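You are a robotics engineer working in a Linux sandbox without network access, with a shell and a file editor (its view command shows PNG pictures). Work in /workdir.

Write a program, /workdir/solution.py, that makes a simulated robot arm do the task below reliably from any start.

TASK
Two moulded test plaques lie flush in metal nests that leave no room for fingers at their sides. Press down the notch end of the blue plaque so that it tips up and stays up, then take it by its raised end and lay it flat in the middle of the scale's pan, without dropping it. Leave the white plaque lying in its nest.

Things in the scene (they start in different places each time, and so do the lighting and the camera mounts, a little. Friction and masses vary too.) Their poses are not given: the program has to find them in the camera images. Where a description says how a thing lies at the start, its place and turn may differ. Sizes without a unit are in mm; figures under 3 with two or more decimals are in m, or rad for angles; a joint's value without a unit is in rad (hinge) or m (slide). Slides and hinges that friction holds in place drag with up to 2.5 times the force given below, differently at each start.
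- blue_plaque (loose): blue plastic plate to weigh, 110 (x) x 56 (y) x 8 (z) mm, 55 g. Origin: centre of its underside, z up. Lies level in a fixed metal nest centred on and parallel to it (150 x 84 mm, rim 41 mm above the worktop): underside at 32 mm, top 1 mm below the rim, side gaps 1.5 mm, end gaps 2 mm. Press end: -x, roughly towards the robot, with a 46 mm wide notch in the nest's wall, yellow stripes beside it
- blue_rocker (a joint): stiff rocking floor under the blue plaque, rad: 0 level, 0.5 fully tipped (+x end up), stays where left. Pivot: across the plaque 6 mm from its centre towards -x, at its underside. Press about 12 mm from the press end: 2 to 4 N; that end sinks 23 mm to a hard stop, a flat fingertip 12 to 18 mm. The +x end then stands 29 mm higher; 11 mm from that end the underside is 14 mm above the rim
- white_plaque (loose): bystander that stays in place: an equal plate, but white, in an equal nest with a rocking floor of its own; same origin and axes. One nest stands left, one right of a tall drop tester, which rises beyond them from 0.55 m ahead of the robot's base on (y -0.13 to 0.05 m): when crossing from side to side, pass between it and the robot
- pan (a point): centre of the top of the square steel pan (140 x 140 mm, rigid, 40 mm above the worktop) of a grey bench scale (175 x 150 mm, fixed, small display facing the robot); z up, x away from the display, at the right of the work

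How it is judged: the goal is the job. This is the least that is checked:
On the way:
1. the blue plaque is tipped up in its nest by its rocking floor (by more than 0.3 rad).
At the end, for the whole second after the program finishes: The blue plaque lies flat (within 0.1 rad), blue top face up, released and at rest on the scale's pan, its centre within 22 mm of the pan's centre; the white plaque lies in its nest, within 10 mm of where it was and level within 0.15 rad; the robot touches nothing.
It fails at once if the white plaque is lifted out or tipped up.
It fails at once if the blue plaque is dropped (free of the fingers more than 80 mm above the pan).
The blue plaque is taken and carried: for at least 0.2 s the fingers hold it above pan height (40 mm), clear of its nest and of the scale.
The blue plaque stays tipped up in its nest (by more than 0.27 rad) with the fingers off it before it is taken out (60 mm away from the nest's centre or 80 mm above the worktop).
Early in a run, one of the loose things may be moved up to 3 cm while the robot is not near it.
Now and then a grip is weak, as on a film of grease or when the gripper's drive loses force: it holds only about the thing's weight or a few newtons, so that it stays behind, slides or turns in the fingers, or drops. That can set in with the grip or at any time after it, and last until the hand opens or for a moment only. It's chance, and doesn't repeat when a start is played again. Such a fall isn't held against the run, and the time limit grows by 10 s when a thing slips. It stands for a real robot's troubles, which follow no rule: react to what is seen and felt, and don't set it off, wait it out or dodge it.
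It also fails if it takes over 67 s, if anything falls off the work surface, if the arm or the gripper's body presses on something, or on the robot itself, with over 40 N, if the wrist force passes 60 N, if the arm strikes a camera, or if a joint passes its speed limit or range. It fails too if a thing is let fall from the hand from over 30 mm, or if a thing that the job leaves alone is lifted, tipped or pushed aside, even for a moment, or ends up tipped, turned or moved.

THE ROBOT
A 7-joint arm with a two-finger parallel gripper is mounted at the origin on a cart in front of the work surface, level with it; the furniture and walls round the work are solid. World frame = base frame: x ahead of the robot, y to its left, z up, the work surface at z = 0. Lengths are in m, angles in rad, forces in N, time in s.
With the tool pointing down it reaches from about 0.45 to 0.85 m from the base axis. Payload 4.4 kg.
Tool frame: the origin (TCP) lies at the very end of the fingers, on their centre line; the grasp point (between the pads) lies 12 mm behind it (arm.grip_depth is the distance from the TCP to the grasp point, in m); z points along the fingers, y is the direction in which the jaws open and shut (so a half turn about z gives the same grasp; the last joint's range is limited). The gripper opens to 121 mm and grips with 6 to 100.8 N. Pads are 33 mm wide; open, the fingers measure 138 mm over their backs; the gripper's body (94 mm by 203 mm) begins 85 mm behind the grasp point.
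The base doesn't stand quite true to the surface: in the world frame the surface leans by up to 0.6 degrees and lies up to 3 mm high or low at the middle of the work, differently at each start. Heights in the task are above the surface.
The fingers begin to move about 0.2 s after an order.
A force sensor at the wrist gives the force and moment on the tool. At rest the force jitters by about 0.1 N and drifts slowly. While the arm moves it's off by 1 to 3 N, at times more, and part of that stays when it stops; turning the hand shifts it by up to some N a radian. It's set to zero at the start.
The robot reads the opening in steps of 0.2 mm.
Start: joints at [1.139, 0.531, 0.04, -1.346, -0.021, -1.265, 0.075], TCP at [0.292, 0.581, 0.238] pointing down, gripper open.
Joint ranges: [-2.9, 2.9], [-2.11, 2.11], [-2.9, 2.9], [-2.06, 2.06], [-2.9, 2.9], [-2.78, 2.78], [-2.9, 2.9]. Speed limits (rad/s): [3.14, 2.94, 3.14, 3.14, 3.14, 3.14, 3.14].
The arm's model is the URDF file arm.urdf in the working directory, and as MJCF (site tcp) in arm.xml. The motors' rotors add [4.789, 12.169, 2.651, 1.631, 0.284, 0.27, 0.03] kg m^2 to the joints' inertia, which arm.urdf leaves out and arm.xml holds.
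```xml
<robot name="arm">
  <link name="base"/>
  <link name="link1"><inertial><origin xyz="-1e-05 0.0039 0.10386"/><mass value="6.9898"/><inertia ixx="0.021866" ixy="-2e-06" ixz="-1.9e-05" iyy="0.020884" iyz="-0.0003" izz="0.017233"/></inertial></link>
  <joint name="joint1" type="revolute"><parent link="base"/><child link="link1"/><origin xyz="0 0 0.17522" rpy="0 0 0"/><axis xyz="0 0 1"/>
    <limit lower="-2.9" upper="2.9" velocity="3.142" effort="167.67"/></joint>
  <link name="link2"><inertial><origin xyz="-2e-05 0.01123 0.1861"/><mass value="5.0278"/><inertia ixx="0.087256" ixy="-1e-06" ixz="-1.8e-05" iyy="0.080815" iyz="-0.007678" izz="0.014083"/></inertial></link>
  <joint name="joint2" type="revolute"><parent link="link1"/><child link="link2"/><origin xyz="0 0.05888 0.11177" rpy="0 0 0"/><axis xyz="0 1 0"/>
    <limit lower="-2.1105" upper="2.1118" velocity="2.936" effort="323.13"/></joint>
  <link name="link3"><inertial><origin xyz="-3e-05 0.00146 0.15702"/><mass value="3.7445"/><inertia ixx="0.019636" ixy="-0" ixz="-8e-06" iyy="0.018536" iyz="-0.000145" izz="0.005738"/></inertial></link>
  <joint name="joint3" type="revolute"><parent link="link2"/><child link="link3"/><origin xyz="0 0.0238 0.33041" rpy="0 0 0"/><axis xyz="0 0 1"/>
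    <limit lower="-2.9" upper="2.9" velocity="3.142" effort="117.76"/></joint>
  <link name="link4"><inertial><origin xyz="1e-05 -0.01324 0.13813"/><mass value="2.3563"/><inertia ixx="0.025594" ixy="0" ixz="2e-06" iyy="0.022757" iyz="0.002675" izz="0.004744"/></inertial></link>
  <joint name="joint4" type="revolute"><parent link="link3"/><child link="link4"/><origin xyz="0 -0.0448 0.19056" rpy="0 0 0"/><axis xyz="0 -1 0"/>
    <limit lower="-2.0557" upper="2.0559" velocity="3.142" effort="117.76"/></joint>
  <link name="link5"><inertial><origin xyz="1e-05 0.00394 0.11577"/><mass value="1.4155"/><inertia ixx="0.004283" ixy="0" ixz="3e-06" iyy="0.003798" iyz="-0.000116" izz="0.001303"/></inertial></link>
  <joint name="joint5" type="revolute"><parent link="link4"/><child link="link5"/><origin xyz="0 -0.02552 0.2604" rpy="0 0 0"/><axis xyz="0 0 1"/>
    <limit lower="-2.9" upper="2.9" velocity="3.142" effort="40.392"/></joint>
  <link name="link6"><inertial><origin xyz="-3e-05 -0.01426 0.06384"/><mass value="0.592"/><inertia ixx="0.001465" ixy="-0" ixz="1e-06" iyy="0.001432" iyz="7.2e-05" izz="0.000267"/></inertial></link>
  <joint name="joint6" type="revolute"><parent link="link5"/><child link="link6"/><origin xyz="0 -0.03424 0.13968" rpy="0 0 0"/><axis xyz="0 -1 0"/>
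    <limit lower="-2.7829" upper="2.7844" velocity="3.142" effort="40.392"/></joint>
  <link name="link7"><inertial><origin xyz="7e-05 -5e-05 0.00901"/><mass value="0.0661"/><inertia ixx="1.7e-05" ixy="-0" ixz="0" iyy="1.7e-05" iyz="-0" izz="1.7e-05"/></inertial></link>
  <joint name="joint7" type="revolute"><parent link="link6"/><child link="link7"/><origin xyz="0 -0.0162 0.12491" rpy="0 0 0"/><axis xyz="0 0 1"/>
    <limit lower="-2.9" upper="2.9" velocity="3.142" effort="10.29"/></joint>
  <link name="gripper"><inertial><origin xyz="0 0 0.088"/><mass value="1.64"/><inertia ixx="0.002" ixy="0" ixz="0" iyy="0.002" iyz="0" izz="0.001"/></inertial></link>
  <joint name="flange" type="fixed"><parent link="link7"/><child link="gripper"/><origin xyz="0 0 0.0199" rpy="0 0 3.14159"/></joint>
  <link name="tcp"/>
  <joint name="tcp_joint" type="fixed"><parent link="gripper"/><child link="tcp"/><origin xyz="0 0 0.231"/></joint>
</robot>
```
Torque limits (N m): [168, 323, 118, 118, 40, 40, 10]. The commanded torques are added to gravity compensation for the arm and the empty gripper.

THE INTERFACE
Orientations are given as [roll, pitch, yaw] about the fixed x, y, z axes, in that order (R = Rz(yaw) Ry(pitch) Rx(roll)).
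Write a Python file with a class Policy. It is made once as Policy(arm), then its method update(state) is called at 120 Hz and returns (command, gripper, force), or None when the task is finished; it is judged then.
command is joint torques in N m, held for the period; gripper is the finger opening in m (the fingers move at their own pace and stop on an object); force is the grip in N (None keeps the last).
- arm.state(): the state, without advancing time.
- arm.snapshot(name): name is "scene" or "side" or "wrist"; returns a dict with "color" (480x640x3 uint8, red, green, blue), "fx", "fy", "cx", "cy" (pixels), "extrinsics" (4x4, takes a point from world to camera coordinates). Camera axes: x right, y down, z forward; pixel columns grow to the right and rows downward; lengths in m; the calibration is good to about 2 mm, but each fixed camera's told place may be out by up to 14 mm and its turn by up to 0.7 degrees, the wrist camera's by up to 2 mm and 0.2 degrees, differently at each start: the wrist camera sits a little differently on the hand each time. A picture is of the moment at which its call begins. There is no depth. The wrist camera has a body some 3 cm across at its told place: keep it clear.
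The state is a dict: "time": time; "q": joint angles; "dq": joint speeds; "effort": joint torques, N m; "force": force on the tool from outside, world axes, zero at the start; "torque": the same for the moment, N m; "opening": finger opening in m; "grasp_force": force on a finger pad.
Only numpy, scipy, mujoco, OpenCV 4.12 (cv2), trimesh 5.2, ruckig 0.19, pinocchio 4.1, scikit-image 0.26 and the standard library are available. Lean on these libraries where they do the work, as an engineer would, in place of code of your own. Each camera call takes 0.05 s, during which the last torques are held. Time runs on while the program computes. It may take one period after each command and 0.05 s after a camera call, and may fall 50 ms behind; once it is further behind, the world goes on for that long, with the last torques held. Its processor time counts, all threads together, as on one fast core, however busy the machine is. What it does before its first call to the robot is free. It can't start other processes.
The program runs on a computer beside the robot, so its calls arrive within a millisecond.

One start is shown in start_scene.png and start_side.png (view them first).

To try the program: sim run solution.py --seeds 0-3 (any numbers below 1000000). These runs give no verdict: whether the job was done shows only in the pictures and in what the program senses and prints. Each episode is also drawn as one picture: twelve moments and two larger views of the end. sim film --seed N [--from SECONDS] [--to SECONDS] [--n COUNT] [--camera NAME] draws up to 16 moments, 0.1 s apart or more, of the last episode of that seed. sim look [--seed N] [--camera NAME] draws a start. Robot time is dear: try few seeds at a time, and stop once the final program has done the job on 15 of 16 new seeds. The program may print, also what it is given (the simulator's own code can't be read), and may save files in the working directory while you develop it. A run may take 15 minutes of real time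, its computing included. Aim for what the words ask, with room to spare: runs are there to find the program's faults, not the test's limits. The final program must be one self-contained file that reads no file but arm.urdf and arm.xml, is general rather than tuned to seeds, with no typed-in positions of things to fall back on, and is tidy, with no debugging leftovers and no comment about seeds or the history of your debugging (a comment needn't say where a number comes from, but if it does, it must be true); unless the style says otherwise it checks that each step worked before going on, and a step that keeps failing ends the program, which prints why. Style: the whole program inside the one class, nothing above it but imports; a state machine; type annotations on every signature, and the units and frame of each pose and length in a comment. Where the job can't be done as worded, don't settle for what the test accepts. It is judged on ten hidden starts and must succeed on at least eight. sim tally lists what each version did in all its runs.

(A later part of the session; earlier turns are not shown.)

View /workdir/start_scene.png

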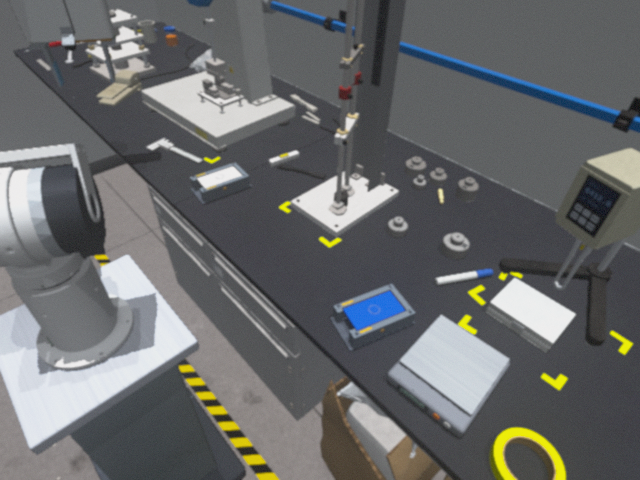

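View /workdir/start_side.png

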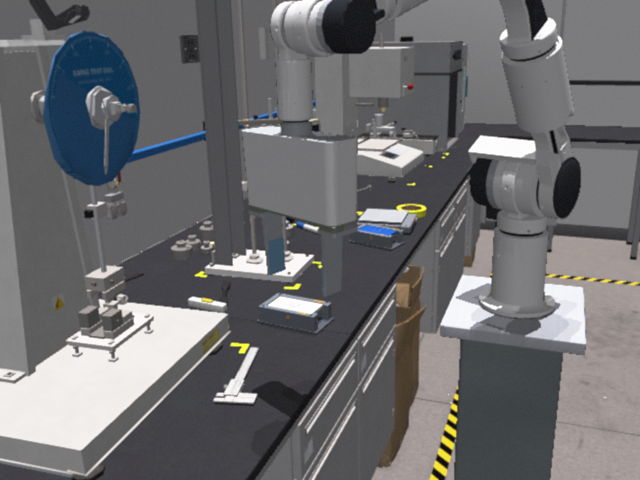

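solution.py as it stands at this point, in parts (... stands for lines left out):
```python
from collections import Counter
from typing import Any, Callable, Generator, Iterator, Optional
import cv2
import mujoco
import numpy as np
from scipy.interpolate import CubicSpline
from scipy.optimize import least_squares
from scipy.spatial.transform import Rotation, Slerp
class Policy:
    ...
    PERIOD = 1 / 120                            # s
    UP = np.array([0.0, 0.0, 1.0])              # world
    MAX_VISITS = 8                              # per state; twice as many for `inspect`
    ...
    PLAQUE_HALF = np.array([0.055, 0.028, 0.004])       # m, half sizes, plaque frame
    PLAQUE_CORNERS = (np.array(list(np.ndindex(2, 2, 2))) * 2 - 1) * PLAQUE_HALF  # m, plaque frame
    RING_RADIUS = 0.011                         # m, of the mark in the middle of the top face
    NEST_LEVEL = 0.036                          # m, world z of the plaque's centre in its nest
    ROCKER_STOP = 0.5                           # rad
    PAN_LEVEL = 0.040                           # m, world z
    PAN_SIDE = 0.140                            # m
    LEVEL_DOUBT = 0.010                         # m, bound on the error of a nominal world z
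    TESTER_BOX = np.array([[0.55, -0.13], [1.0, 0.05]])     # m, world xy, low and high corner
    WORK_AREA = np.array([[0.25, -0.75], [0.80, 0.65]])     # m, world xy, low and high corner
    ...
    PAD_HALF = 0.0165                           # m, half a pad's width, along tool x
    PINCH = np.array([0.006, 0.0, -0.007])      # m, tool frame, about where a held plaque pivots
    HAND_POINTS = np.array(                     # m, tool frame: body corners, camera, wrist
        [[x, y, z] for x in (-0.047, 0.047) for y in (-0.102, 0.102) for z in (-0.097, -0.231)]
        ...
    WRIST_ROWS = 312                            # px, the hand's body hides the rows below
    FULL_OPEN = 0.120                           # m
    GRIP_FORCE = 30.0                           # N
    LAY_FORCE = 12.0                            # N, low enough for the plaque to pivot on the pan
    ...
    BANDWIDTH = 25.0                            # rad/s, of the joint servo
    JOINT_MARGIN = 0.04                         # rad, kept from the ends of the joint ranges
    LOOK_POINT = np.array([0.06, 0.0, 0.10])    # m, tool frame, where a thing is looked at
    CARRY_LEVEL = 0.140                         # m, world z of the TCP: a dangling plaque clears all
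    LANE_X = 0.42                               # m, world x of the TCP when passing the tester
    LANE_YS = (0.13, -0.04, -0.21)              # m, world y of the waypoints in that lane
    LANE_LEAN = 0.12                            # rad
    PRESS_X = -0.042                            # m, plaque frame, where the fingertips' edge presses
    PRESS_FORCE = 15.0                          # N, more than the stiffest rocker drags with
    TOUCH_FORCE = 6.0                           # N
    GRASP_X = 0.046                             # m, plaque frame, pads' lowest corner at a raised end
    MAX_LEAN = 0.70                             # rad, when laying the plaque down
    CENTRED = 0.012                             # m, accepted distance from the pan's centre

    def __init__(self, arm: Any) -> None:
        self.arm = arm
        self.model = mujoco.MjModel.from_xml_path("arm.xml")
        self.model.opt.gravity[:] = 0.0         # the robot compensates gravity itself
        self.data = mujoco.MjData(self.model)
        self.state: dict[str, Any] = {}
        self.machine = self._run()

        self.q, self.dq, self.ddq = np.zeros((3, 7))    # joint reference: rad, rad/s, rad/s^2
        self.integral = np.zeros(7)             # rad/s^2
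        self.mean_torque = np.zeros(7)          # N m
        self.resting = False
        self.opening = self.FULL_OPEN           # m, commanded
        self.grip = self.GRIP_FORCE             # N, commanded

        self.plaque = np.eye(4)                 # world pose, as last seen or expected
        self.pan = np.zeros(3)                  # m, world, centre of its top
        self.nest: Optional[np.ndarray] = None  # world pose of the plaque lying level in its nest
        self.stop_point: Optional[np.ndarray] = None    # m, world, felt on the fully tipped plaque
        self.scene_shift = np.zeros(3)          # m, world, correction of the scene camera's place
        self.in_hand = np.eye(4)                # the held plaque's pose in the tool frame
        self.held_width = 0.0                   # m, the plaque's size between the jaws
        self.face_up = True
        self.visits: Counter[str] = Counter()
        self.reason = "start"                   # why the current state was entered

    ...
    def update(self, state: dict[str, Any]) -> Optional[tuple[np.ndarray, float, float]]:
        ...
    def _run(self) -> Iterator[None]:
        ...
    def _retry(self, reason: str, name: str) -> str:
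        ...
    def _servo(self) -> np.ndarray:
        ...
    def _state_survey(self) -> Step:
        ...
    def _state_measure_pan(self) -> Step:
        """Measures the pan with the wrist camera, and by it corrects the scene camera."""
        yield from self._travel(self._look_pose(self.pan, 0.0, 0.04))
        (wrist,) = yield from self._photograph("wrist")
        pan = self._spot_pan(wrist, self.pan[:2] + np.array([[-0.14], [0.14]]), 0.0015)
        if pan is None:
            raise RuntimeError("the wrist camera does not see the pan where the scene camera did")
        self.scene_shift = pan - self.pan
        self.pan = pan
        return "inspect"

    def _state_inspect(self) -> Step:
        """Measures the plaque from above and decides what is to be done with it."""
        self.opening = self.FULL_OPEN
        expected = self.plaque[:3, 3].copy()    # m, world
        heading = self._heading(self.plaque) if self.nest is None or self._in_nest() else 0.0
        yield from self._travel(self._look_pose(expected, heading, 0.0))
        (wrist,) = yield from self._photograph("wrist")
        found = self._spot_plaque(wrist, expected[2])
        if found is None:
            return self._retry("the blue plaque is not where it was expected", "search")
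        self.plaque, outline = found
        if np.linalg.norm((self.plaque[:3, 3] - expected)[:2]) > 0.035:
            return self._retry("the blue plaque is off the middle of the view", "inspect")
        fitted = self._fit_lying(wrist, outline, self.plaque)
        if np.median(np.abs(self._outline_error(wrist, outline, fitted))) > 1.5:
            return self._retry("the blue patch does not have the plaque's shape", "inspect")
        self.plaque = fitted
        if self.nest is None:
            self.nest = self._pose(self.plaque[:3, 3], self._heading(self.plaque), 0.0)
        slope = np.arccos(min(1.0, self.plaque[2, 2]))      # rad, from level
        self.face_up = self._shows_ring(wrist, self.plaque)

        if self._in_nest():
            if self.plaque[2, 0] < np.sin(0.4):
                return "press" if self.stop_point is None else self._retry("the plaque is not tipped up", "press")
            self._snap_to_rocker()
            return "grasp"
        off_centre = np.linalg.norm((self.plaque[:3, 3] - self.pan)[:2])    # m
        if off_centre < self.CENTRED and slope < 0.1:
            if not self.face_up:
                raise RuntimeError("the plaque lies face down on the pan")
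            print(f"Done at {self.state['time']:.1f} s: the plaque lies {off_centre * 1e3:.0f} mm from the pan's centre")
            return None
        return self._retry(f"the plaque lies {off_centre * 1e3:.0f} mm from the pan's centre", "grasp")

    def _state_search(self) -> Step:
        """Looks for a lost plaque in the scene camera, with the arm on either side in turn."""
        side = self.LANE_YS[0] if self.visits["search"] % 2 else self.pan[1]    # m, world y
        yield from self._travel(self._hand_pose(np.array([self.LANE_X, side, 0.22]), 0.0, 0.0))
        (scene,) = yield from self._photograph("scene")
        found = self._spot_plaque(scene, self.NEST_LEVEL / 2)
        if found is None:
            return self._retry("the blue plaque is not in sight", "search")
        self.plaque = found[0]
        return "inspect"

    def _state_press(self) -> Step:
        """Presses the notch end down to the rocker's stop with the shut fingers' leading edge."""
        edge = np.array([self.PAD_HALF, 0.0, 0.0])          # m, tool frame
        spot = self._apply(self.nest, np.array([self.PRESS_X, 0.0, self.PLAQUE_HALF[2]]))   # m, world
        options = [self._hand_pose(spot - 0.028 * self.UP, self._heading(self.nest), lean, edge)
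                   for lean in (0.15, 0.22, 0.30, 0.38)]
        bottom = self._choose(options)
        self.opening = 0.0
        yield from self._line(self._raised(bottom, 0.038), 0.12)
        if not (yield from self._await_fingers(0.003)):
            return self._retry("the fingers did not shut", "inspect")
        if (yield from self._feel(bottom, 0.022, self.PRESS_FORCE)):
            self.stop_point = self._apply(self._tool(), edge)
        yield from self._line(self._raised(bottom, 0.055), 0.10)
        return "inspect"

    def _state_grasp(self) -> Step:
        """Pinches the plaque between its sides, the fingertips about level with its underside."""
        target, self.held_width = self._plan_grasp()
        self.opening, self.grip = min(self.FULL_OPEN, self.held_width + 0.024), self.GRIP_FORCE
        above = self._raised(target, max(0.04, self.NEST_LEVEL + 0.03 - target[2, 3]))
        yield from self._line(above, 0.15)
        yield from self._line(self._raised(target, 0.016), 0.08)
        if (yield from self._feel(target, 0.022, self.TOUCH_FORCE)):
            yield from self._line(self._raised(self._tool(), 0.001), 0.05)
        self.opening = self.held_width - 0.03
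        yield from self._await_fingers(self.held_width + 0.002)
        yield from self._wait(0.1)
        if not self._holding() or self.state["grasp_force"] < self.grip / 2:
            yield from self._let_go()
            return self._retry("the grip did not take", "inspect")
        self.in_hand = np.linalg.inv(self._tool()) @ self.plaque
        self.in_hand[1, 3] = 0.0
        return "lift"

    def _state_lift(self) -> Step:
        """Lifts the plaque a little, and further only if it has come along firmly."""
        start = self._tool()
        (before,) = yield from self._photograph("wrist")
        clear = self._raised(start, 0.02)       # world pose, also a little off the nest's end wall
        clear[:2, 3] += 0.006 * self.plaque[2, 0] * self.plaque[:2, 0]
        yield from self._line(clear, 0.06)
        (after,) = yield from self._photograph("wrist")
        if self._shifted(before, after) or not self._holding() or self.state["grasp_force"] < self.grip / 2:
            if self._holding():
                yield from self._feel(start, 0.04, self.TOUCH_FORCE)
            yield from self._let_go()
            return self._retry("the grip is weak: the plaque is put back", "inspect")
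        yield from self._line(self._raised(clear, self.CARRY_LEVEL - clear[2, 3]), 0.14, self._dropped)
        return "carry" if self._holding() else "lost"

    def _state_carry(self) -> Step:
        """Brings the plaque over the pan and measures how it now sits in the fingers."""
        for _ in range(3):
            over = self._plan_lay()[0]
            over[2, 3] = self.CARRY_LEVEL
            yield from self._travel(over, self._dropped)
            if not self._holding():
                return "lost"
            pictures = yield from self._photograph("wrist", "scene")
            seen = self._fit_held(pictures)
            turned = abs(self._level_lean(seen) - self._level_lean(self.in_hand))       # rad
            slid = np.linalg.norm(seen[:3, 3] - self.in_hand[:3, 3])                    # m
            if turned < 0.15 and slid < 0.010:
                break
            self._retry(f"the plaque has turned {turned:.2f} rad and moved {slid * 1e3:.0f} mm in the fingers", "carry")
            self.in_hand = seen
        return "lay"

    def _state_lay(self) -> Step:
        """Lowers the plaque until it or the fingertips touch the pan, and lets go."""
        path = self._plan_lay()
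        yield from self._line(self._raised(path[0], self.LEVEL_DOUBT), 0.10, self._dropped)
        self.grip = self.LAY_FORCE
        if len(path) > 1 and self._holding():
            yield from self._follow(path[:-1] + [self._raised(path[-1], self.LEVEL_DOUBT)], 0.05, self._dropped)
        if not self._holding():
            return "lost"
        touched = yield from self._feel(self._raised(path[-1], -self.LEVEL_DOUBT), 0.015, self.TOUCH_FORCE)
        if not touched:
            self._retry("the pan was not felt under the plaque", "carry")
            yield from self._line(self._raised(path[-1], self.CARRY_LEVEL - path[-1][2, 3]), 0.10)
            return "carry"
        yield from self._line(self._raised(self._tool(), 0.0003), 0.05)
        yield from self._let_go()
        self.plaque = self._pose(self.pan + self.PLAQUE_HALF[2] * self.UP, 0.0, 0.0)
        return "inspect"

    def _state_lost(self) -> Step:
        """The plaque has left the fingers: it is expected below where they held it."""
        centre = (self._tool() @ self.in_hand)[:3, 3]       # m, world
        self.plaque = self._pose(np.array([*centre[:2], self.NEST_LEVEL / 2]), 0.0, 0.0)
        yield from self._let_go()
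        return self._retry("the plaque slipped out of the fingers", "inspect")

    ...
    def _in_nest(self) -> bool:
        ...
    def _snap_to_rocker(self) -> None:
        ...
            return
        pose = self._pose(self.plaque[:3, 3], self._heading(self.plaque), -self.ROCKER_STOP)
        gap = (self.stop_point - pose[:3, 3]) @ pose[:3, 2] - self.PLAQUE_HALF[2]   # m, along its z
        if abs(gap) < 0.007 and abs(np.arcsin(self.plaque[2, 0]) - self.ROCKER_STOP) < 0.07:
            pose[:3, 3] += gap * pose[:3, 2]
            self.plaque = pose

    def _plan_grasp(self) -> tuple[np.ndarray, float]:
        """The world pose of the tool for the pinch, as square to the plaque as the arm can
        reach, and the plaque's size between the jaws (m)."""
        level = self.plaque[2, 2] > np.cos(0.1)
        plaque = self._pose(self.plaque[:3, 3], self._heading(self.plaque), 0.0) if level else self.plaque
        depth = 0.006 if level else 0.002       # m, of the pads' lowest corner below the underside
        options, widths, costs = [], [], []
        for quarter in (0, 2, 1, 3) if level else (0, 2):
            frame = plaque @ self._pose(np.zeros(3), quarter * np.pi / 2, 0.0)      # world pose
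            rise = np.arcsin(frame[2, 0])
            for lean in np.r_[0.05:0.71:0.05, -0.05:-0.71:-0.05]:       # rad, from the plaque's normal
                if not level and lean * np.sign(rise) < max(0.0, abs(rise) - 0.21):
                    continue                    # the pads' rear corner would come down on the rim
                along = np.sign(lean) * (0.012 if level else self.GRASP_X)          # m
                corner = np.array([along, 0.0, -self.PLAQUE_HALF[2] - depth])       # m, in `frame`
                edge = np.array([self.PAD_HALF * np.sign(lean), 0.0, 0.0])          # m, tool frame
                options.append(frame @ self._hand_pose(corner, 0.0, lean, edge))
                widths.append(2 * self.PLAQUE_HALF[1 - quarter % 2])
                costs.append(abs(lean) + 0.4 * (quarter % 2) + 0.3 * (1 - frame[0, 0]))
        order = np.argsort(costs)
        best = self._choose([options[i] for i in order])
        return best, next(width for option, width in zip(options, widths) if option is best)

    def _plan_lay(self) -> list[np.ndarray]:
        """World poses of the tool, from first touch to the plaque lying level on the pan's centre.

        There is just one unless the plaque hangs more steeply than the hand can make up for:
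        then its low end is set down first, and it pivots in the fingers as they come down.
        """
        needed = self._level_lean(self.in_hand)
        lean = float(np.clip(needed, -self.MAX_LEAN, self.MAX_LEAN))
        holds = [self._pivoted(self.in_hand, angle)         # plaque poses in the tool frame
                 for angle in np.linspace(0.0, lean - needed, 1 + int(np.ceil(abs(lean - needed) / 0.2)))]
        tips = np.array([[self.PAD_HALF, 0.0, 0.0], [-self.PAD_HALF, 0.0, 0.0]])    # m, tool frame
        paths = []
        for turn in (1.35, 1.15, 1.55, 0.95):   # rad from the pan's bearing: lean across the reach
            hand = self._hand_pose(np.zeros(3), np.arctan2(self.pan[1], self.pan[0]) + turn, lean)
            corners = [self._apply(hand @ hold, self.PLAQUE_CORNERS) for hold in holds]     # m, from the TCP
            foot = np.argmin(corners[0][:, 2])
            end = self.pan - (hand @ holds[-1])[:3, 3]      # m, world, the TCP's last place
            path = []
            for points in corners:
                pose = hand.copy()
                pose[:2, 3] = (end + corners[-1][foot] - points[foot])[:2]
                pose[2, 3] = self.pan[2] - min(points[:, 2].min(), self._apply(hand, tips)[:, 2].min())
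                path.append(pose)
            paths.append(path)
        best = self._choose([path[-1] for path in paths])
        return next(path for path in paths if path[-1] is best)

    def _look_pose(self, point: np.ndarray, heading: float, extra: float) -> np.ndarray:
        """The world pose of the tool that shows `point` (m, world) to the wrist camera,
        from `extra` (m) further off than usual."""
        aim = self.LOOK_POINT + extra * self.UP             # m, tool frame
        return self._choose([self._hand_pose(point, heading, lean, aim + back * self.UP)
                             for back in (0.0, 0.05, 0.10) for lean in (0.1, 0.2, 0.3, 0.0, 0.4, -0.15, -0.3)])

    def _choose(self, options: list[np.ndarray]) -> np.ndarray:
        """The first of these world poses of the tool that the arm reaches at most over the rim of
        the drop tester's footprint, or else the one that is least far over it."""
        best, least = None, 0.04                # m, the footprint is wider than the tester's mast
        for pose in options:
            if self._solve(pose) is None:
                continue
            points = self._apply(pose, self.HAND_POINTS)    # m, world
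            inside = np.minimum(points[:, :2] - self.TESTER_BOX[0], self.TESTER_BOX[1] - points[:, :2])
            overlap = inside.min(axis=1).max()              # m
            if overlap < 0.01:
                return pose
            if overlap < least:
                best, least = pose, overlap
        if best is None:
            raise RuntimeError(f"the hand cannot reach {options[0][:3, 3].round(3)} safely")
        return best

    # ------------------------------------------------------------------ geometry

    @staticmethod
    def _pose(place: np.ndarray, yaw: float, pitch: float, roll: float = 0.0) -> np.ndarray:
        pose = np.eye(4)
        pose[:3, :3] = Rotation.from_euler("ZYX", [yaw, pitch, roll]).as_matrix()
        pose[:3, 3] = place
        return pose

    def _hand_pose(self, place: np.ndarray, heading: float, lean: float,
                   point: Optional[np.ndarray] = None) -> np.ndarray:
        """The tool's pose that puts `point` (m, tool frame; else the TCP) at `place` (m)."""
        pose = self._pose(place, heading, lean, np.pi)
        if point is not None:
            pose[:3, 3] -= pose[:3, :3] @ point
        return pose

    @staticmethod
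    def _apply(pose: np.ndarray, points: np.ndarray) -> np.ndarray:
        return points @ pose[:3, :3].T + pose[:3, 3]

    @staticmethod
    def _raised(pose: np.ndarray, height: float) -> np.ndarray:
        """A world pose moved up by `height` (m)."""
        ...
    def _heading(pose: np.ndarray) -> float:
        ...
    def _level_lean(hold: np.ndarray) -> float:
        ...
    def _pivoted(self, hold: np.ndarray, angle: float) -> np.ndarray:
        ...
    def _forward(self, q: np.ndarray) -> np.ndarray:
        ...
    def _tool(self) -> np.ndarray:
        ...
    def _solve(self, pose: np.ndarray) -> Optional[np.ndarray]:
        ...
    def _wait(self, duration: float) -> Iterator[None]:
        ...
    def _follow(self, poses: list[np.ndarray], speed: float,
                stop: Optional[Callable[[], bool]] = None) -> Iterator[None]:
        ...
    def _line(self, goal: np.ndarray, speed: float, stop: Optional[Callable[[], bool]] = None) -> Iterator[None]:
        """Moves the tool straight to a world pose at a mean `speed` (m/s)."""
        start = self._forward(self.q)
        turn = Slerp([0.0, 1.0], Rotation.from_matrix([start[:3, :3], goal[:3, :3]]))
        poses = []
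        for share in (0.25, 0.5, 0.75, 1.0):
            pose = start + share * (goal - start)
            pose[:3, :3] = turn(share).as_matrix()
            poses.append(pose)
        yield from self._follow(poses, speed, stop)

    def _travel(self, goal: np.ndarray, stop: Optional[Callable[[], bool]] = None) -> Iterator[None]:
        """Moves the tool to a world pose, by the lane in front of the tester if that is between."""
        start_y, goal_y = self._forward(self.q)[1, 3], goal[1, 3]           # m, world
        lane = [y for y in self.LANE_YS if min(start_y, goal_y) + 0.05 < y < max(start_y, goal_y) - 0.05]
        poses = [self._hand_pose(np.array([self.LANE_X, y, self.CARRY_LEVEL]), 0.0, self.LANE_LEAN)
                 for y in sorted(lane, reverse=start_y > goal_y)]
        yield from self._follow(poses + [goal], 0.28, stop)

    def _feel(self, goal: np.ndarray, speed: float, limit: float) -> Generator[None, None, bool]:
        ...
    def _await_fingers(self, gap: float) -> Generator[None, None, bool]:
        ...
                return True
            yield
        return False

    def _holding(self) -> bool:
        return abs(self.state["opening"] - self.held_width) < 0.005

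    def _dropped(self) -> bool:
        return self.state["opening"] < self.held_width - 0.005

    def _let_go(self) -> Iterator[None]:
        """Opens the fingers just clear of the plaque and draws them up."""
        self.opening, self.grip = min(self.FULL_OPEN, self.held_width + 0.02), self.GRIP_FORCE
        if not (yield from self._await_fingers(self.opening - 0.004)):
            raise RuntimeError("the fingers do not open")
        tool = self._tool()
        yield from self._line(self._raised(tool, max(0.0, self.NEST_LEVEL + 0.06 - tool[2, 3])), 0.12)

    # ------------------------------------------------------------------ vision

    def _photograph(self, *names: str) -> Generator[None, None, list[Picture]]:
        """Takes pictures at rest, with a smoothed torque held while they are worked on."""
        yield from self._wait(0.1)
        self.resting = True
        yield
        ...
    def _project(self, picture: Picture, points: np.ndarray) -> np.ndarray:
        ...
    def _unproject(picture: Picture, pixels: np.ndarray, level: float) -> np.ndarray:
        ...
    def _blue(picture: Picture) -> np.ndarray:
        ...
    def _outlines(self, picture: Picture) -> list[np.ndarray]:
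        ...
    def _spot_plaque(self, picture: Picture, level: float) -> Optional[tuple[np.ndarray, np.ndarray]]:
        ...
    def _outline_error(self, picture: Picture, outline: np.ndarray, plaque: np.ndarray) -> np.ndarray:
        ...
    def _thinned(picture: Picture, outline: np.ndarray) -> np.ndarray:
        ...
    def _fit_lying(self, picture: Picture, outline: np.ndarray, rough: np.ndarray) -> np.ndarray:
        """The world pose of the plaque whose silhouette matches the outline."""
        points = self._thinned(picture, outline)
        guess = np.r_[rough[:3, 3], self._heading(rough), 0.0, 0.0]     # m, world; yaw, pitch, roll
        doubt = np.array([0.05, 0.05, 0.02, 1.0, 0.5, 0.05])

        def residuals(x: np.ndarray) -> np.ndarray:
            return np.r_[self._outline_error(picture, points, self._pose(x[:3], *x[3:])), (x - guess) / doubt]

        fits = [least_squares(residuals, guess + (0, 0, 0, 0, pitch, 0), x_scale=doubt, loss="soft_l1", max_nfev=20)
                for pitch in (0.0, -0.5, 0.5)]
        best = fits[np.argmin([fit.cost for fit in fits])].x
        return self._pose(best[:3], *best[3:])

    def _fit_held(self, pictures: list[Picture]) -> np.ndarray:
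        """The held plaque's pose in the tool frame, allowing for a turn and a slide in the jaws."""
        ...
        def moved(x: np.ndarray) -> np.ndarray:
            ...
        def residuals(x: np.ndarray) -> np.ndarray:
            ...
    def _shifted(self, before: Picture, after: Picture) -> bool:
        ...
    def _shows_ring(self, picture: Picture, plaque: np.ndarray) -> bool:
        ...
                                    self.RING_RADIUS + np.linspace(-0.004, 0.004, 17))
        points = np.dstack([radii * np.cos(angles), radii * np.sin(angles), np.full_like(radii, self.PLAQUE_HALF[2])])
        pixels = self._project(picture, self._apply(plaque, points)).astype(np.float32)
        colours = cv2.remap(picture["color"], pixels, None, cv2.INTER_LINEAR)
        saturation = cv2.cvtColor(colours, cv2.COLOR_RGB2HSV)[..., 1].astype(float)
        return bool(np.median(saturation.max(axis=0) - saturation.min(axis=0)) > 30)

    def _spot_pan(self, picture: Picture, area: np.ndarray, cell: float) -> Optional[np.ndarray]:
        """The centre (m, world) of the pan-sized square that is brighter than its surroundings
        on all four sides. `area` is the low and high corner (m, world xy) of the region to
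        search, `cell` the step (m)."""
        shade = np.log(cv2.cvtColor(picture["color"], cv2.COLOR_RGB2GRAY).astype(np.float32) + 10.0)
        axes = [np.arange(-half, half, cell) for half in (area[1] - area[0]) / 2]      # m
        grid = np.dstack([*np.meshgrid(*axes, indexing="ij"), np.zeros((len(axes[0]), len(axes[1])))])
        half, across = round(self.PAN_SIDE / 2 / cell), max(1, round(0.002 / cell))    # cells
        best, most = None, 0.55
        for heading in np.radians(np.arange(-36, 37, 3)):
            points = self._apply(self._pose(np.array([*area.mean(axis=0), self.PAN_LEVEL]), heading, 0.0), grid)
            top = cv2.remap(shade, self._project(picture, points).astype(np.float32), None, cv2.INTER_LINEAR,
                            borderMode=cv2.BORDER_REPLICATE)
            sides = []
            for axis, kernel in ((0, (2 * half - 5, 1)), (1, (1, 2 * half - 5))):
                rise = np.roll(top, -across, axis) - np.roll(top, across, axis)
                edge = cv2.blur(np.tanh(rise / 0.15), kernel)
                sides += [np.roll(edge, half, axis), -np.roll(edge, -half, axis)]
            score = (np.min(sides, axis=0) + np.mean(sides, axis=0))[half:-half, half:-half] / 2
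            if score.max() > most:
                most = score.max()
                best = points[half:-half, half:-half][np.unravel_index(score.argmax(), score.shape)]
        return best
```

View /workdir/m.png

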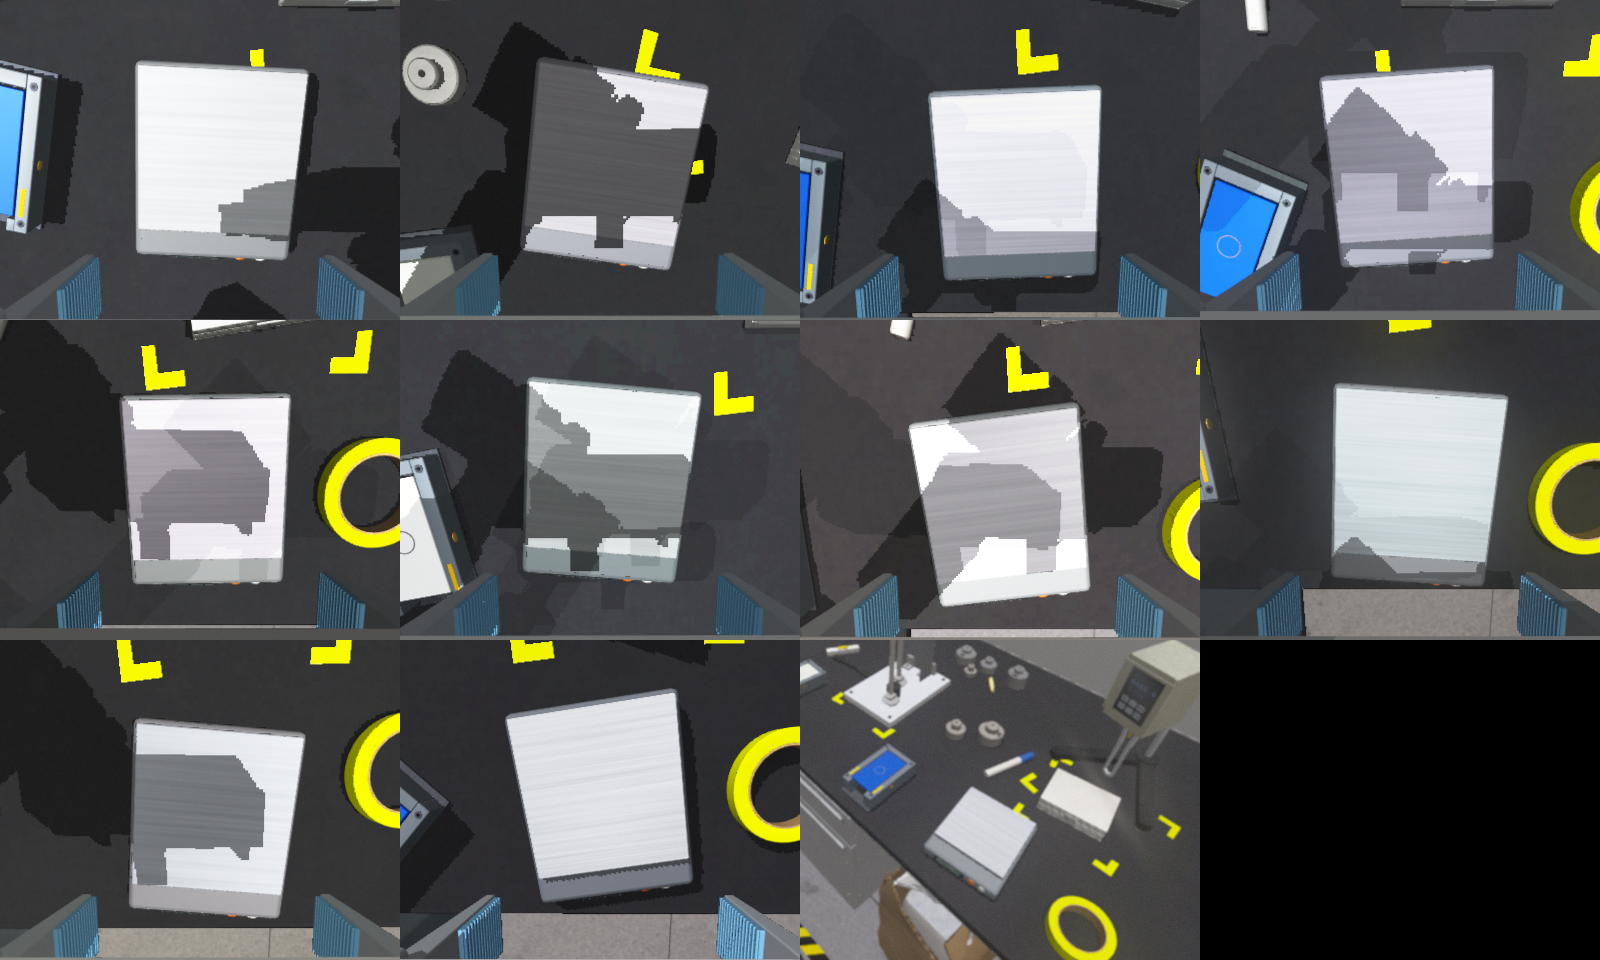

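```bash
cd /workdir; python - <<'E'
s=open('solution.py').read()
s=s.replace('''                sides += [np.roll(edge, half, axis), -np.roll(edge, -half, axis)]
''','''                sides += [np.roll(edge, half, axis), -np.roll(edge, -half, axis)]
            sides[0] = np.max([np.roll(sides[0], shift, 0) for shift in (0, *ledge)], axis=0)
''')
s=s.replace('''        best, most = None, 0.55
''','''        ledge = range(round(0.020 / cell), round(0.034 / cell))                        # cells
        best, most = None, 0.7
''')
s=s.replace('''        on all four sides. `area` is the low and high corner (m, world xy) of the region to
        search, `cell` the step (m)."""''','''        on all four sides. On the display's side, where the scale's body can be as bright as
        the pan, the body's edge will do. `area` is the low and high corner (m, world xy) of
        the region to search, `cell` the step (m)."""''')
open('solution.py','w').write(s)
t=s.replace("        best, most = None, 0.7\n","        best, most = None, 0.0;self.all=[]\n").replace("            if score.max() > most:","            self.all.append((score.ravel(),points[half:-half, half:-half].reshape(-1,3)))\n            if score.max() > most:")
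open('tmp_sol.py','w').write(t)
E
cat > t3.py <<'E'
import pickle,numpy as np,glob
from tmp_sol import Policy
np.set_printoptions(precision=4,suppress=True,linewidth=170)
P=Policy(None);area=np.array([P.WORK_AREA[0],[.8,-.13]])
def rep(p):
    S=np.concatenate([a for a,b in P.all]);X=np.vstack([b for a,b in P.all]);d=np.linalg.norm(X-p,axis=1)
    return '%s %.2f / >12mm %.2f / >50mm %.2f'%(p[:2],S.max(),S[d>.012].max(),S[d>.05].max())
for f in sorted(glob.glob('data/r*.pkl')):
    L,pics,ev=pickle.load(open(f,'rb'))
    p=P._spot_pan(pics[0][2]['scene'],area,.003);a=rep(p)
    w=P._spot_pan(pics[1][2]['wrist'],p[:2]+np.array([[-.14],[.14]]),.0015);print(f[-8:-4],a,'|',rep(w))
E
python t3.py
```

```text
r004 [ 0.4963 -0.4335] 1.00 / >12mm 0.59 / >50mm 0.59 | [ 0.5059 -0.442 ] 0.99 / >12mm 0.39 / >50mm 0.35
r005 [ 0.5754 -0.4156] 0.92 / >12mm 0.46 / >50mm 0.46 | [ 0.5793 -0.4167] 0.91 / >12mm 0.39 / >50mm 0.35
r006 [ 0.4822 -0.4643] 0.87 / >12mm 0.71 / >50mm 0.71 | [ 0.4761 -0.4726] 0.99 / >12mm 0.45 / >50mm 0.23
r007 [ 0.4991 -0.4994] 0.98 / >12mm 0.69 / >50mm 0.69 | [ 0.5033 -0.5027] 1.00 / >12mm 0.39 / >50mm 0.33
r008 [ 0.4797 -0.5305] 0.94 / >12mm 0.57 / >50mm 0.57 | [ 0.4837 -0.5295] 1.00 / >12mm 0.43 / >50mm 0.34
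r009 [ 0.4997 -0.375 ] 0.99 / >12mm 0.52 / >50mm 0.52 | [ 0.5112 -0.3752] 0.97 / >12mm 0.33 / >50mm 0.33
r010 [ 0.4795 -0.4725] 0.94 / >12mm 0.78 / >50mm 0.78 | [ 0.4695 -0.468 ] 1.00 / >12mm 0.38 / >50mm 0.30
r011 [ 0.4332 -0.4903] 0.98 / >12mm 0.77 / >50mm 0.77 | [ 0.4399 -0.4971] 0.97 / >12mm 0.39 / >50mm 0.30
r012 [ 0.4543 -0.5482] 0.90 / >12mm 0.77 / >50mm 0.77 | [ 0.4503 -0.5528] 1.00 / >12mm 0.43 / >50mm 0.43
r013 [ 0.4384 -0.558 ] 1.00 / >12mm 0.57 / >50mm 0.57 | [ 0.4523 -0.5533] 1.00 / >12mm 0.42 / >50mm 0.42
```

```bash
cd /workdir; python - <<'E'
s=open('solution.py').read()
a=s.index("    def _spot_pan");
s=s[:a]+'''    def _spot_pan(self, picture: Picture, area: np.ndarray, cell: float) -> Optional[np.ndarray]:
        """The centre (m, world) of the pan-sized square that is brighter than its surroundings
        along every third of its sides. On the display's side, where the scale's body can be as
        bright as the pan, the body's edge will do. `area` is the low and high corner
        (m, world xy) of the region to search, `cell` the step (m)."""
        shade = np.log(cv2.cvtColor(picture["color"], cv2.COLOR_RGB2GRAY).astype(np.float32) + 10.0)
        axes = [np.arange(-half, half, cell) for half in (area[1] - area[0]) / 2]      # m
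        grid = np.dstack([*np.meshgrid(*axes, indexing="ij"), np.zeros((len(axes[0]), len(axes[1])))])
        half, across = round(self.PAN_SIDE / 2 / cell), max(1, round(0.002 / cell))    # cells
        third = 2 * round(0.3 * half) + 1                                              # cells
        ledge = range(round(0.020 / cell), round(0.034 / cell))                        # cells
        best, most = None, 0.6
        for heading in np.radians(np.arange(-30, 31, 2.5)):
            points = self._apply(self._pose(np.array([*area.mean(axis=0), self.PAN_LEVEL]), heading, 0.0), grid)
            top = cv2.remap(shade, self._project(picture, points).astype(np.float32), None, cv2.INTER_LINEAR,
                            borderMode=cv2.BORDER_REPLICATE)
            sides = []
            for axis, kernel in ((0, (third, 1)), (1, (1, third))):
                rise = np.roll(top, -across, axis) - np.roll(top, across, axis)
                edge = cv2.blur(np.tanh(rise / 0.15), kernel)
                thirds = np.array([np.roll(edge, shift, 1 - axis) for shift in (-third, 0, third)])
                sides += [np.roll(thirds.min(axis=0), half, axis), np.roll(-thirds.max(axis=0), -half, axis)]
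            sides[0] = np.max([np.roll(sides[0], shift, 0) for shift in (0, *ledge)], axis=0)
            score = (np.min(sides, axis=0) + np.mean(sides, axis=0))[half:-half, half:-half] / 2
            if score.max() > most:
                most = score.max()
                best = points[half:-half, half:-half][np.unravel_index(score.argmax(), score.shape)]
        return best
'''
open('solution.py','w').write(s)
t=s.replace("        best, most = None, 0.6\n","        best, most = None, 0.0;self.all=[]\n").replace("            if score.max() > most:","            self.all.append((score.ravel(),points[half:-half, half:-half].reshape(-1,3)))\n            if score.max() > most:")
open('tmp_sol.py','w').write(t)
E
python t3.py
```

```text
r004 [ 0.4962 -0.4337] 0.99 / >12mm 0.40 / >50mm 0.25 | [ 0.5044 -0.4421] 0.91 / >12mm 0.33 / >50mm 0.13
r005 [ 0.5744 -0.4173] 0.78 / >12mm 0.32 / >50mm 0.26 | [ 0.58  -0.417] 0.83 / >12mm 0.28 / >50mm 0.22
r006 [ 0.485  -0.4638] 0.83 / >12mm 0.40 / >50mm 0.40 | [ 0.4759 -0.4722] 1.00 / >12mm 0.37 / >50mm 0.14
r007 [ 0.4982 -0.5006] 0.94 / >12mm 0.30 / >50mm 0.30 | [ 0.5038 -0.5023] 0.99 / >12mm 0.31 / >50mm 0.15
r008 [ 0.4789 -0.5301] 0.85 / >12mm 0.39 / >50mm 0.23 | [ 0.4844 -0.5291] 0.99 / >12mm 0.38 / >50mm 0.18
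r009 [ 0.4985 -0.3754] 1.00 / >12mm 0.35 / >50mm 0.28 | [ 0.5116 -0.3756] 0.96 / >12mm 0.34 / >50mm 0.14
r010 [ 0.4791 -0.4743] 0.76 / >12mm 0.47 / >50mm 0.47 | [ 0.4702 -0.4684] 1.00 / >12mm 0.35 / >50mm 0.15
r011 [ 0.4337 -0.4911] 0.96 / >12mm 0.32 / >50mm 0.26 | [ 0.4417 -0.4968] 0.90 / >12mm 0.33 / >50mm 0.23
r012 [ 0.4532 -0.5492] 0.95 / >12mm 0.31 / >50mm 0.31 | [ 0.4509 -0.5525] 1.00 / >12mm 0.33 / >50mm 0.16
r013 [ 0.4387 -0.5583] 0.99 / >12mm 0.35 / >50mm 0.27 | [ 0.4526 -0.5524] 1.00 / >12mm 0.41 / >50mm 0.23
```

```bash
cd /workdir; python - <<'E'
s=open('solution.py').read()
def rep(a,b):
    global s
    assert s.count(a)==1,(s.count(a),a)
    s=s.replace(a,b)
def between(a,b,new):
    global s
    i=s.index(a);j=s.index(b,i);s=s[:i]+new+s[j:]
rep("best, most = None, 0.6\n","best, most = None, 0.5\n")
rep('''        yield from self._travel(self._look_pose(self.pan, 0.0, 0.04))
''','''        heading = -0.15 * (self.visits["measure_pan"] - 1)      # rad; other shadows at each try
        yield from self._travel(self._look_pose(self.pan, heading, 0.04))
''')
rep('''            raise RuntimeError("the wrist camera does not see the pan where the scene camera did")''',
'''            return self._retry("the wrist camera does not see the pan", "measure_pan")''')
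rep("        self.face_up = True\n","        self.missed: list[np.ndarray] = []      # world poses of the tool at pinches that missed\n")
rep("        self.face_up = self._shows_ring(wrist, self.plaque)\n","")
rep('''    MAX_LEAN = 0.70                             # rad, when laying the plaque down
''','''    MAX_LEAN = 0.80                             # rad, when laying the plaque down
    LAY_TURNS = (1.35, 1.15, 1.55, 0.95)        # rad from the pan's bearing: lean across the reach
''')
between("        if off_centre < self.CENTRED and slope < 0.1:","    def _state_search",'''        if off_centre > self.CENTRED or slope > 0.1:
            return self._retry(f"the plaque lies {off_centre * 1e3:.0f} mm from the pan's centre", "grasp")
        if not self._shows_ring(wrist, self.plaque):
            across = abs(np.sin(self._heading(self.plaque) - np.arctan2(self.pan[1], self.pan[0]))) > 0.75
            return self._retry("the plaque lies face down", "turn_over" if across else "grasp")
        print(f"Done at {self.state['time']:.1f} s: the plaque lies {off_centre * 1e3:.0f} mm from the pan's centre")
        return None

''')
between("    def _state_grasp","    def _state_lift",'''    def _state_grasp(self) -> Step:
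        """Pinches the plaque between its sides, the fingertips about level with its underside."""
        target, self.held_width = self._plan_grasp()
        yield from self._straddle(target)
        if (yield from self._pinch()):
            return "lift"
        if not self._holding():
            self.missed.append(target)
        yield from self._let_go()
        return self._retry("the grip did not take", "inspect")

''')
rep('''        yield from self._line(self._raised(clear, self.CARRY_LEVEL - clear[2, 3]), 0.14, self._dropped)
''','''        self.missed.clear()
        yield from self._line(self._at_least(clear, self.CARRY_LEVEL), 0.14, self._dropped)
''')
rep('''            over = self._plan_lay()[0]
            over[2, 3] = self.CARRY_LEVEL
''','''            over = self._at_least(self._raised(self._plan_lay()[0], 0.02), self.CARRY_LEVEL)
''')
rep('''            self._retry("the pan was not felt under the plaque", "carry")
            yield from self._line(self._raised(path[-1], self.CARRY_LEVEL - path[-1][2, 3]), 0.10)
            return "carry"
''','''            yield from self._line(self._at_least(path[-1], self.CARRY_LEVEL), 0.10)
            return self._retry("the pan was not felt under the plaque", "carry")
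''')
rep('''    def _state_lost(self)''','''    def _state_turn_over(self) -> Step:
        """Turns over a plaque that a fall has left face down, in two quarter turns of the hand
        between which it stands on its end on the pan."""
        heading = self._heading(self.plaque)
        if np.sin(heading - np.arctan2(self.pan[1], self.pan[0])) < 0.0:
            heading += np.pi
        self.plaque = self._pose(self.plaque[:3, 3], heading, 0.0)
        self.held_width = 2 * self.PLAQUE_HALF[1]
        yield from self._straddle(self._pinch_pose(self.plaque, np.pi / 4, self.GRASP_X, 0.006))
        if (yield from self._pinch()):
            standing = self._pose(self.pan + self.PLAQUE_HALF[0] * self.UP, heading, -np.pi / 2)   # world pose
            stand = standing @ np.linalg.inv(self.in_hand)      # world pose of the tool
            yield from self._line(self._at_least(self._tool(), stand[2, 3] + 0.015), 0.14)
            yield from self._line(self._raised(stand, 0.015), 0.14)
            if (yield from self._feel(self._raised(stand, -0.015), 0.025, self.TOUCH_FORCE)) and self._holding():
                self.plaque = self._tool() @ self.in_hand @ self._pose(np.zeros(3), 0.0, np.pi)
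                yield from self._release()
                yield from self._line(self._pinch_pose(self.plaque, -np.pi / 4, -self.GRASP_X, 0.004), 0.14)
                if (yield from self._pinch()):
                    return "lift"
        yield from self._let_go()
        self.plaque = self._pose(self.pan + self.PLAQUE_HALF[2] * self.UP, 0.0, 0.0)
        return self._retry("the plaque slipped while being turned over", "inspect")

    def _state_lost(self)''')
between("    def _plan_grasp","    def _plan_lay",'''    def _pinch_pose(self, plaque: np.ndarray, lean: float, along: float, depth: float) -> np.ndarray:
        """The world pose of the tool that pinches a plaque at a world pose, leaning from its
        normal, with the pads' leading corner at plaque x = `along` and `depth` below its
        underside (both m)."""
        corner = np.array([along, 0.0, -self.PLAQUE_HALF[2] - depth])       # m, plaque frame
        return plaque @ self._hand_pose(corner, 0.0, lean, np.array([self.PAD_HALF * np.sign(lean), 0.0, 0.0]))

    def _plan_grasp(self) -> tuple[np.ndarray, float]:
        """The world pose of the tool for the pinch, as square to the plaque as the arm can
        reach, and the plaque's size between the jaws (m).

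        A sloping plaque is taken by its raised end. A level one, which has been dropped or
        laid off centre, is taken near its middle if there is room, and else where there is.
        """
        leans = np.r_[0.05:0.71:0.05, -0.05:-0.71:-0.05]    # rad, from the plaque's normal
        options = []                            # cost, world pose of the tool, width (m)
        if self.plaque[2, 2] < np.cos(0.1):
            for half_turns in (0, 1):
                frame = self.plaque @ self._pose(np.zeros(3), half_turns * np.pi, 0.0)      # world pose
                rise = np.arcsin(frame[2, 0])
                # With less lean than this the pads' rear corner would come down on the nest's rim.
                for lean in leans[leans * np.sign(rise) > max(0.0, abs(rise) - 0.21)]:
                    pose = self._pinch_pose(frame, lean, self.GRASP_X * np.sign(rise), 0.002)
                    options.append((abs(lean) - 0.3 * frame[0, 0], pose, 2 * self.PLAQUE_HALF[1]))
        else:
            for quarter, shift in ((0, 0.0), (2, 0.0), (1, 0.0), (3, 0.0), (0, 0.03), (0, -0.03), (2, 0.03), (2, -0.03)):
                frame = self._pose(self.plaque[:3, 3], self._heading(self.plaque) + quarter * np.pi / 2, 0.0)
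                for lean in leans[::2]:
                    pose = self._pinch_pose(frame, lean, shift + 0.012 * np.sign(lean), 0.008)
                    if not any(np.linalg.norm((pose - miss)[:2, 3]) < 0.02 and abs(pose[:3, 1] @ miss[:3, 1]) > 0.7
                               for miss in self.missed):
                        cost = abs(lean) - 0.3 * frame[0, 0] + 0.4 * (quarter % 2) + 8.0 * abs(shift)
                        options.append((cost, pose, 2 * self.PLAQUE_HALF[1 - quarter % 2]))
        options = [options[i] for i in np.argsort([option[0] for option in options])]
        return options[self._choose([option[1] for option in options])][1:]

''')
rep("        for turn in (1.35, 1.15, 1.55, 0.95):   # rad from the pan's bearing: lean across the reach\n","        for turn in self.LAY_TURNS:\n")
rep('''        best = self._choose([path[-1] for path in paths])
        return next(path for path in paths if path[-1] is best)
''','''        return paths[self._choose([path[-1] for path in paths])]
''')
rep('''        return self._choose([self._hand_pose(point, heading, lean, aim + back * self.UP)
                             for back in (0.0, 0.05, 0.10) for lean in (0.1, 0.2, 0.3, 0.0, 0.4, -0.15, -0.3)])
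''','''        options = [self._hand_pose(point, heading, lean, aim + back * self.UP)
                   for back in (0.0, 0.05, 0.10) for lean in (0.1, 0.2, 0.3, 0.0, 0.4, -0.15, -0.3)]
        return options[self._choose(options)]
''')
rep("bottom = self._choose(options)","bottom = options[self._choose(options)]")
between("    def _choose","    # ------------------------------------------------------------------ geometry",'''    def _choose(self, options: list[np.ndarray]) -> int:
        """The index of the first of these world poses of the tool that the arm reaches at most
        over the rim of the drop tester's footprint, or else of the one least far over it."""
        best, least = None, 0.04                # m, the footprint is wider than the tester's mast
        for index, pose in enumerate(options):
            points = self._apply(pose, self.HAND_POINTS)[:, :2]     # m, world
            overlap = np.minimum(points - self.TESTER_BOX[0], self.TESTER_BOX[1] - points).min(axis=1).max()  # m
            if overlap < least and self._solve(pose) is not None:
                best, least = index, overlap
                if overlap < 0.01:
                    break
        if best is None:
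            raise RuntimeError(f"the hand cannot safely reach what lies at {self.plaque[:2, 3].round(3)} m")
        return best

''')
rep('''    @staticmethod
    def _heading(''','''    def _at_least(self, pose: np.ndarray, level: float) -> np.ndarray:
        """A world pose raised, if it is lower, to world z = `level` (m)."""
        return self._raised(pose, max(0.0, level - pose[2, 3]))

    @staticmethod
    def _between(start: np.ndarray, goal: np.ndarray, fewest: int) -> list[np.ndarray]:
        """Poses on the straight way from one world pose to another, the last being the goal."""
        ends = Rotation.from_matrix([start[:3, :3], goal[:3, :3]])
        count = max(fewest, int(np.ceil((ends[0].inv() * ends[1]).magnitude() / 0.3)))
        shares = np.arange(1, count + 1) / count
        poses = start + shares[:, None, None] * (goal - start)
        poses[:, :3, :3] = Slerp([0.0, 1.0], ends)(shares).as_matrix()
        return list(poses)

    @staticmethod
    def _heading(''')
between("        start = self._forward(self.q)\n        turn = Slerp","    def _travel",'''        yield from self._follow(self._between(self._forward(self.q), goal, 4), speed, stop)

''')
between("        start_y, goal_y = ","    def _feel",'''        start = self._forward(self.q)
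        low, high = sorted((start[1, 3], goal[1, 3]))       # m, world y
        lane = [self._hand_pose(np.array([self.LANE_X, y, self.CARRY_LEVEL]), 0.0, self.LANE_LEAN)
                for y in sorted(self.LANE_YS, reverse=start[1, 3] > goal[1, 3]) if low + 0.05 < y < high - 0.05]
        corners = [start, *lane, goal]
        poses = [pose for a, b in zip(corners, corners[1:]) for pose in self._between(a, b, 1)]
        yield from self._follow(poses, 0.28, stop)

''')
between("    def _let_go","    # ------------------------------------------------------------------ vision",'''    def _straddle(self, target: np.ndarray) -> Iterator[None]:
        """Lowers the open fingers to a world pose of the tool, or to just above what stops them."""
        self.opening = min(self.FULL_OPEN, self.held_width + 0.024)
        yield from self._line(self._at_least(self._raised(target, 0.04), self.NEST_LEVEL + 0.03), 0.15)
        # Near the worktop the fingers may meet a nest or the scale, so they feel their way from higher up.
        yield from self._line(self._at_least(self._raised(target, 0.016), self.NEST_LEVEL + 0.022), 0.08)
        if (yield from self._feel(target, 0.022, self.TOUCH_FORCE)):
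            yield from self._line(self._raised(self._tool(), 0.001), 0.05)

    def _pinch(self) -> Generator[None, None, bool]:
        """Shuts the fingers; True if they have the plaque between them and grip it firmly."""
        self.opening, self.grip = self.held_width - 0.03, self.GRIP_FORCE
        yield from self._await_fingers(self.held_width + 0.002)
        yield from self._wait(0.1)
        self.in_hand = np.linalg.inv(self._tool()) @ self.plaque
        self.in_hand[1, 3] = 0.0                # the jaws centre it
        return self._firm()

    def _release(self) -> Iterator[None]:
        """Opens the fingers just clear of the plaque."""
        self.opening, self.grip = min(self.FULL_OPEN, self.held_width + 0.02), self.GRIP_FORCE
        if not (yield from self._await_fingers(self.opening - 0.004)):
            raise RuntimeError("the fingers do not open")

    def _let_go(self) -> Iterator[None]:
        """Opens the fingers and draws them up clear of the nests and the scale."""
        yield from self._release()
        yield from self._line(self._at_least(self._tool(), self.NEST_LEVEL + 0.06), 0.12)

''')
rep('''    def _dropped(self)''','''    def _firm(self) -> bool:
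        return self._holding() and self.state["grasp_force"] > self.grip / 2

    def _dropped(self)''')
rep('''or not self._holding() or self.state["grasp_force"] < self.grip / 2:
            if self''','''or not self._firm():
            if self''')
rep('''        fits = [least_squares(residuals, guess + (0, 0, 0, 0, pitch, 0), x_scale=doubt, loss="soft_l1", max_nfev=20)
                for pitch in (0.0, -0.5, 0.5)]''','''        fits = [least_squares(residuals, guess + (0, 0, 0, 0, *tilt), x_scale=doubt, loss="soft_l1", max_nfev=20)
                for tilt in ((0.0, 0.0), (-0.5, 0.0), (0.5, 0.0), (0.0, -0.5), (0.0, 0.5))]''')
open('solution.py','w').write(s)
E
cat > inj.py <<'E'

_Log = Policy
class Policy(_Log):
    MODE, WHERE, AFTER, DUR, GAP = __CFG__
    def update(s, st):
        r = super().update(st)
        if r is None or s.MODE!='open': return r
        t0=[t for t,n in s.ev if n==s.WHERE]
        if t0 and t0[0]+s.AFTER < st['time'] < t0[0]+s.AFTER+s.DUR and s.opening<.05: return r[0], s.GAP, 6
        return r
    def _shows_ring(s, p, T):
        r=super()._shows_ring(p,T)
        if s.MODE=='flip' and s.visits['lay'] and not s.visits['turn_over']: return False
        return r
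E
cat > mk.sh <<'E'
cat solution.py devtail.py inj.py | sed "s/__CFG__/$1/" > $2
E
sh mk.sh "'flip',0,0,0,0" inj_flip.py; sim run inj_flip.py --seeds 8
sh mk.sh "'open','carry',1.1,0.4,0.062" inj_drop.py; sim run inj_drop.py --seeds 9
```

```text
seed 8: ran (53.63 s)
  peaks (forces smoothed over 0.04 s; joint_speed as a share of its limit): {'wrist_N': 14.06, 'joint_speed': 0.48}
  printed:
       fit 5.2 [ 0.4203 -0.2285  0.0357] [ 0.013 -0.     0.01 ] True
       feel press True 7.8 mm above goal
       fit 8.8 [ 0.4126 -0.229   0.0341] [ 0.016 -0.514 -0.009] True
       snap mm [-0.2 -0.   0.3]
       feel grasp False -0.3 mm above goal
       iou 0.997
       held lean 0.499 -> 0.425 [-1.5  0.  -6.3]
       feel lay True 9.4 mm above goal
       fit 16.9 [ 0.4714 -0.4668  0.0411] [ 0.568  0.01  -0.003] False
    16.9 s: the plaque lies face down
       feel turn_over True 8.3 mm above goal
       feel turn_over True 15.9 mm above goal
       iou 0.992
       feel lift False -0.7 mm above goal
    26.9 s: the grip is weak: the plaque is put back
    27.7 s: the blue plaque is not where it was expected
    30.1 s: the blue plaque is not in sight
    33.2 s: the blue plaque is off the middle of the view
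    33.8 s: the blue plaque is not where it was expected
    36.2 s: the blue plaque is not in sight
    39.3 s: the blue plaque is off the middle of the view
    40.0 s: the blue plaque is not where it was expected
    42.4 s: the blue plaque is not in sight
    45.5 s: the blue plaque is off the middle of the view
    46.1 s: the blue plaque is not where it was expected
    48.6 s: the blue plaque is not in sight
    51.6 s: the blue plaque is off the middle of the view
    52.3 s: the blue plaque is not where it was expected
    Giving up at 52.3 s: step 'search' keeps failing (the blue plaque is not where it was expected)
       r014.pkl survey@0.0 measure_pan@0.1 inspect@4.2 press@5.2 inspect@8.3 grasp@8.8 lift@11.2 carry@12.6 lay@13.5 inspect@16.2 turn_over@16.9 lift@25.1 inspect@26.9 search@27.7 search@30.1 inspect@32.5 inspect@33.2 search@33.8 search@36.2 inspect@38.7 inspect@39.3 search@40.0 search@42.4 inspect@44.8 inspect@45.5 search@46.1 search@48.6 inspect@51.0 inspect@51.6
seed 8 drawn, picture: /workdir/pics/film_15_8.png
1 run
seed 9: ran (30.12 s, 0.06 s of it while the program computed)
  peaks (forces smoothed over 0.04 s; joint_speed as a share of its limit): {'wrist_N': 12.44, 'joint_speed': 0.48}
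  printed:
       fit 7.1 [0.4352 0.2588 0.0352] [ 0.253 -0.034 -0.037] True
       feel press True 8.1 mm above goal
       fit 10.7 [0.4279 0.257  0.0329] [ 0.252 -0.515 -0.006] True
       snap mm [-0.2 -0.1  0.4]
       feel grasp False -0.3 mm above goal
       iou 0.996
    17.2 s: the plaque slipped out of the fingers
    17.7 s: the blue plaque is off the middle of the view
       fit 18.6 [ 0.3901 -0.1873  0.0052] [-0.237 -0.008 -0.001] True
    18.6 s: the plaque lies 314 mm from the pan's centre
       feel grasp True 6.5 mm above goal
       iou 0.999
       held lean 0.258 -> 0.192 [-1.6  0.  -2. ]
       feel lay True 11.3 mm above goal
       fit 28.7 [ 0.4413 -0.4978  0.0418] [ 0.506  0.015 -0.017] True
    Done at 28.7 s: the plaque lies 1 mm from the pan's centre
       r015.pkl survey@0.0 measure_pan@0.1 inspect@4.2 press@7.1 inspect@10.2 grasp@10.7 lift@13.1 carry@14.5 lost@16.6 inspect@17.2 inspect@17.7 grasp@18.6 lift@22.6 carry@24.2 lay@25.6 inspect@28.1
       weak force [15.6 27.5] 24 6.0
seed 9 drawn, picture: /workdir/pics/film_16_9.png
1 run
```

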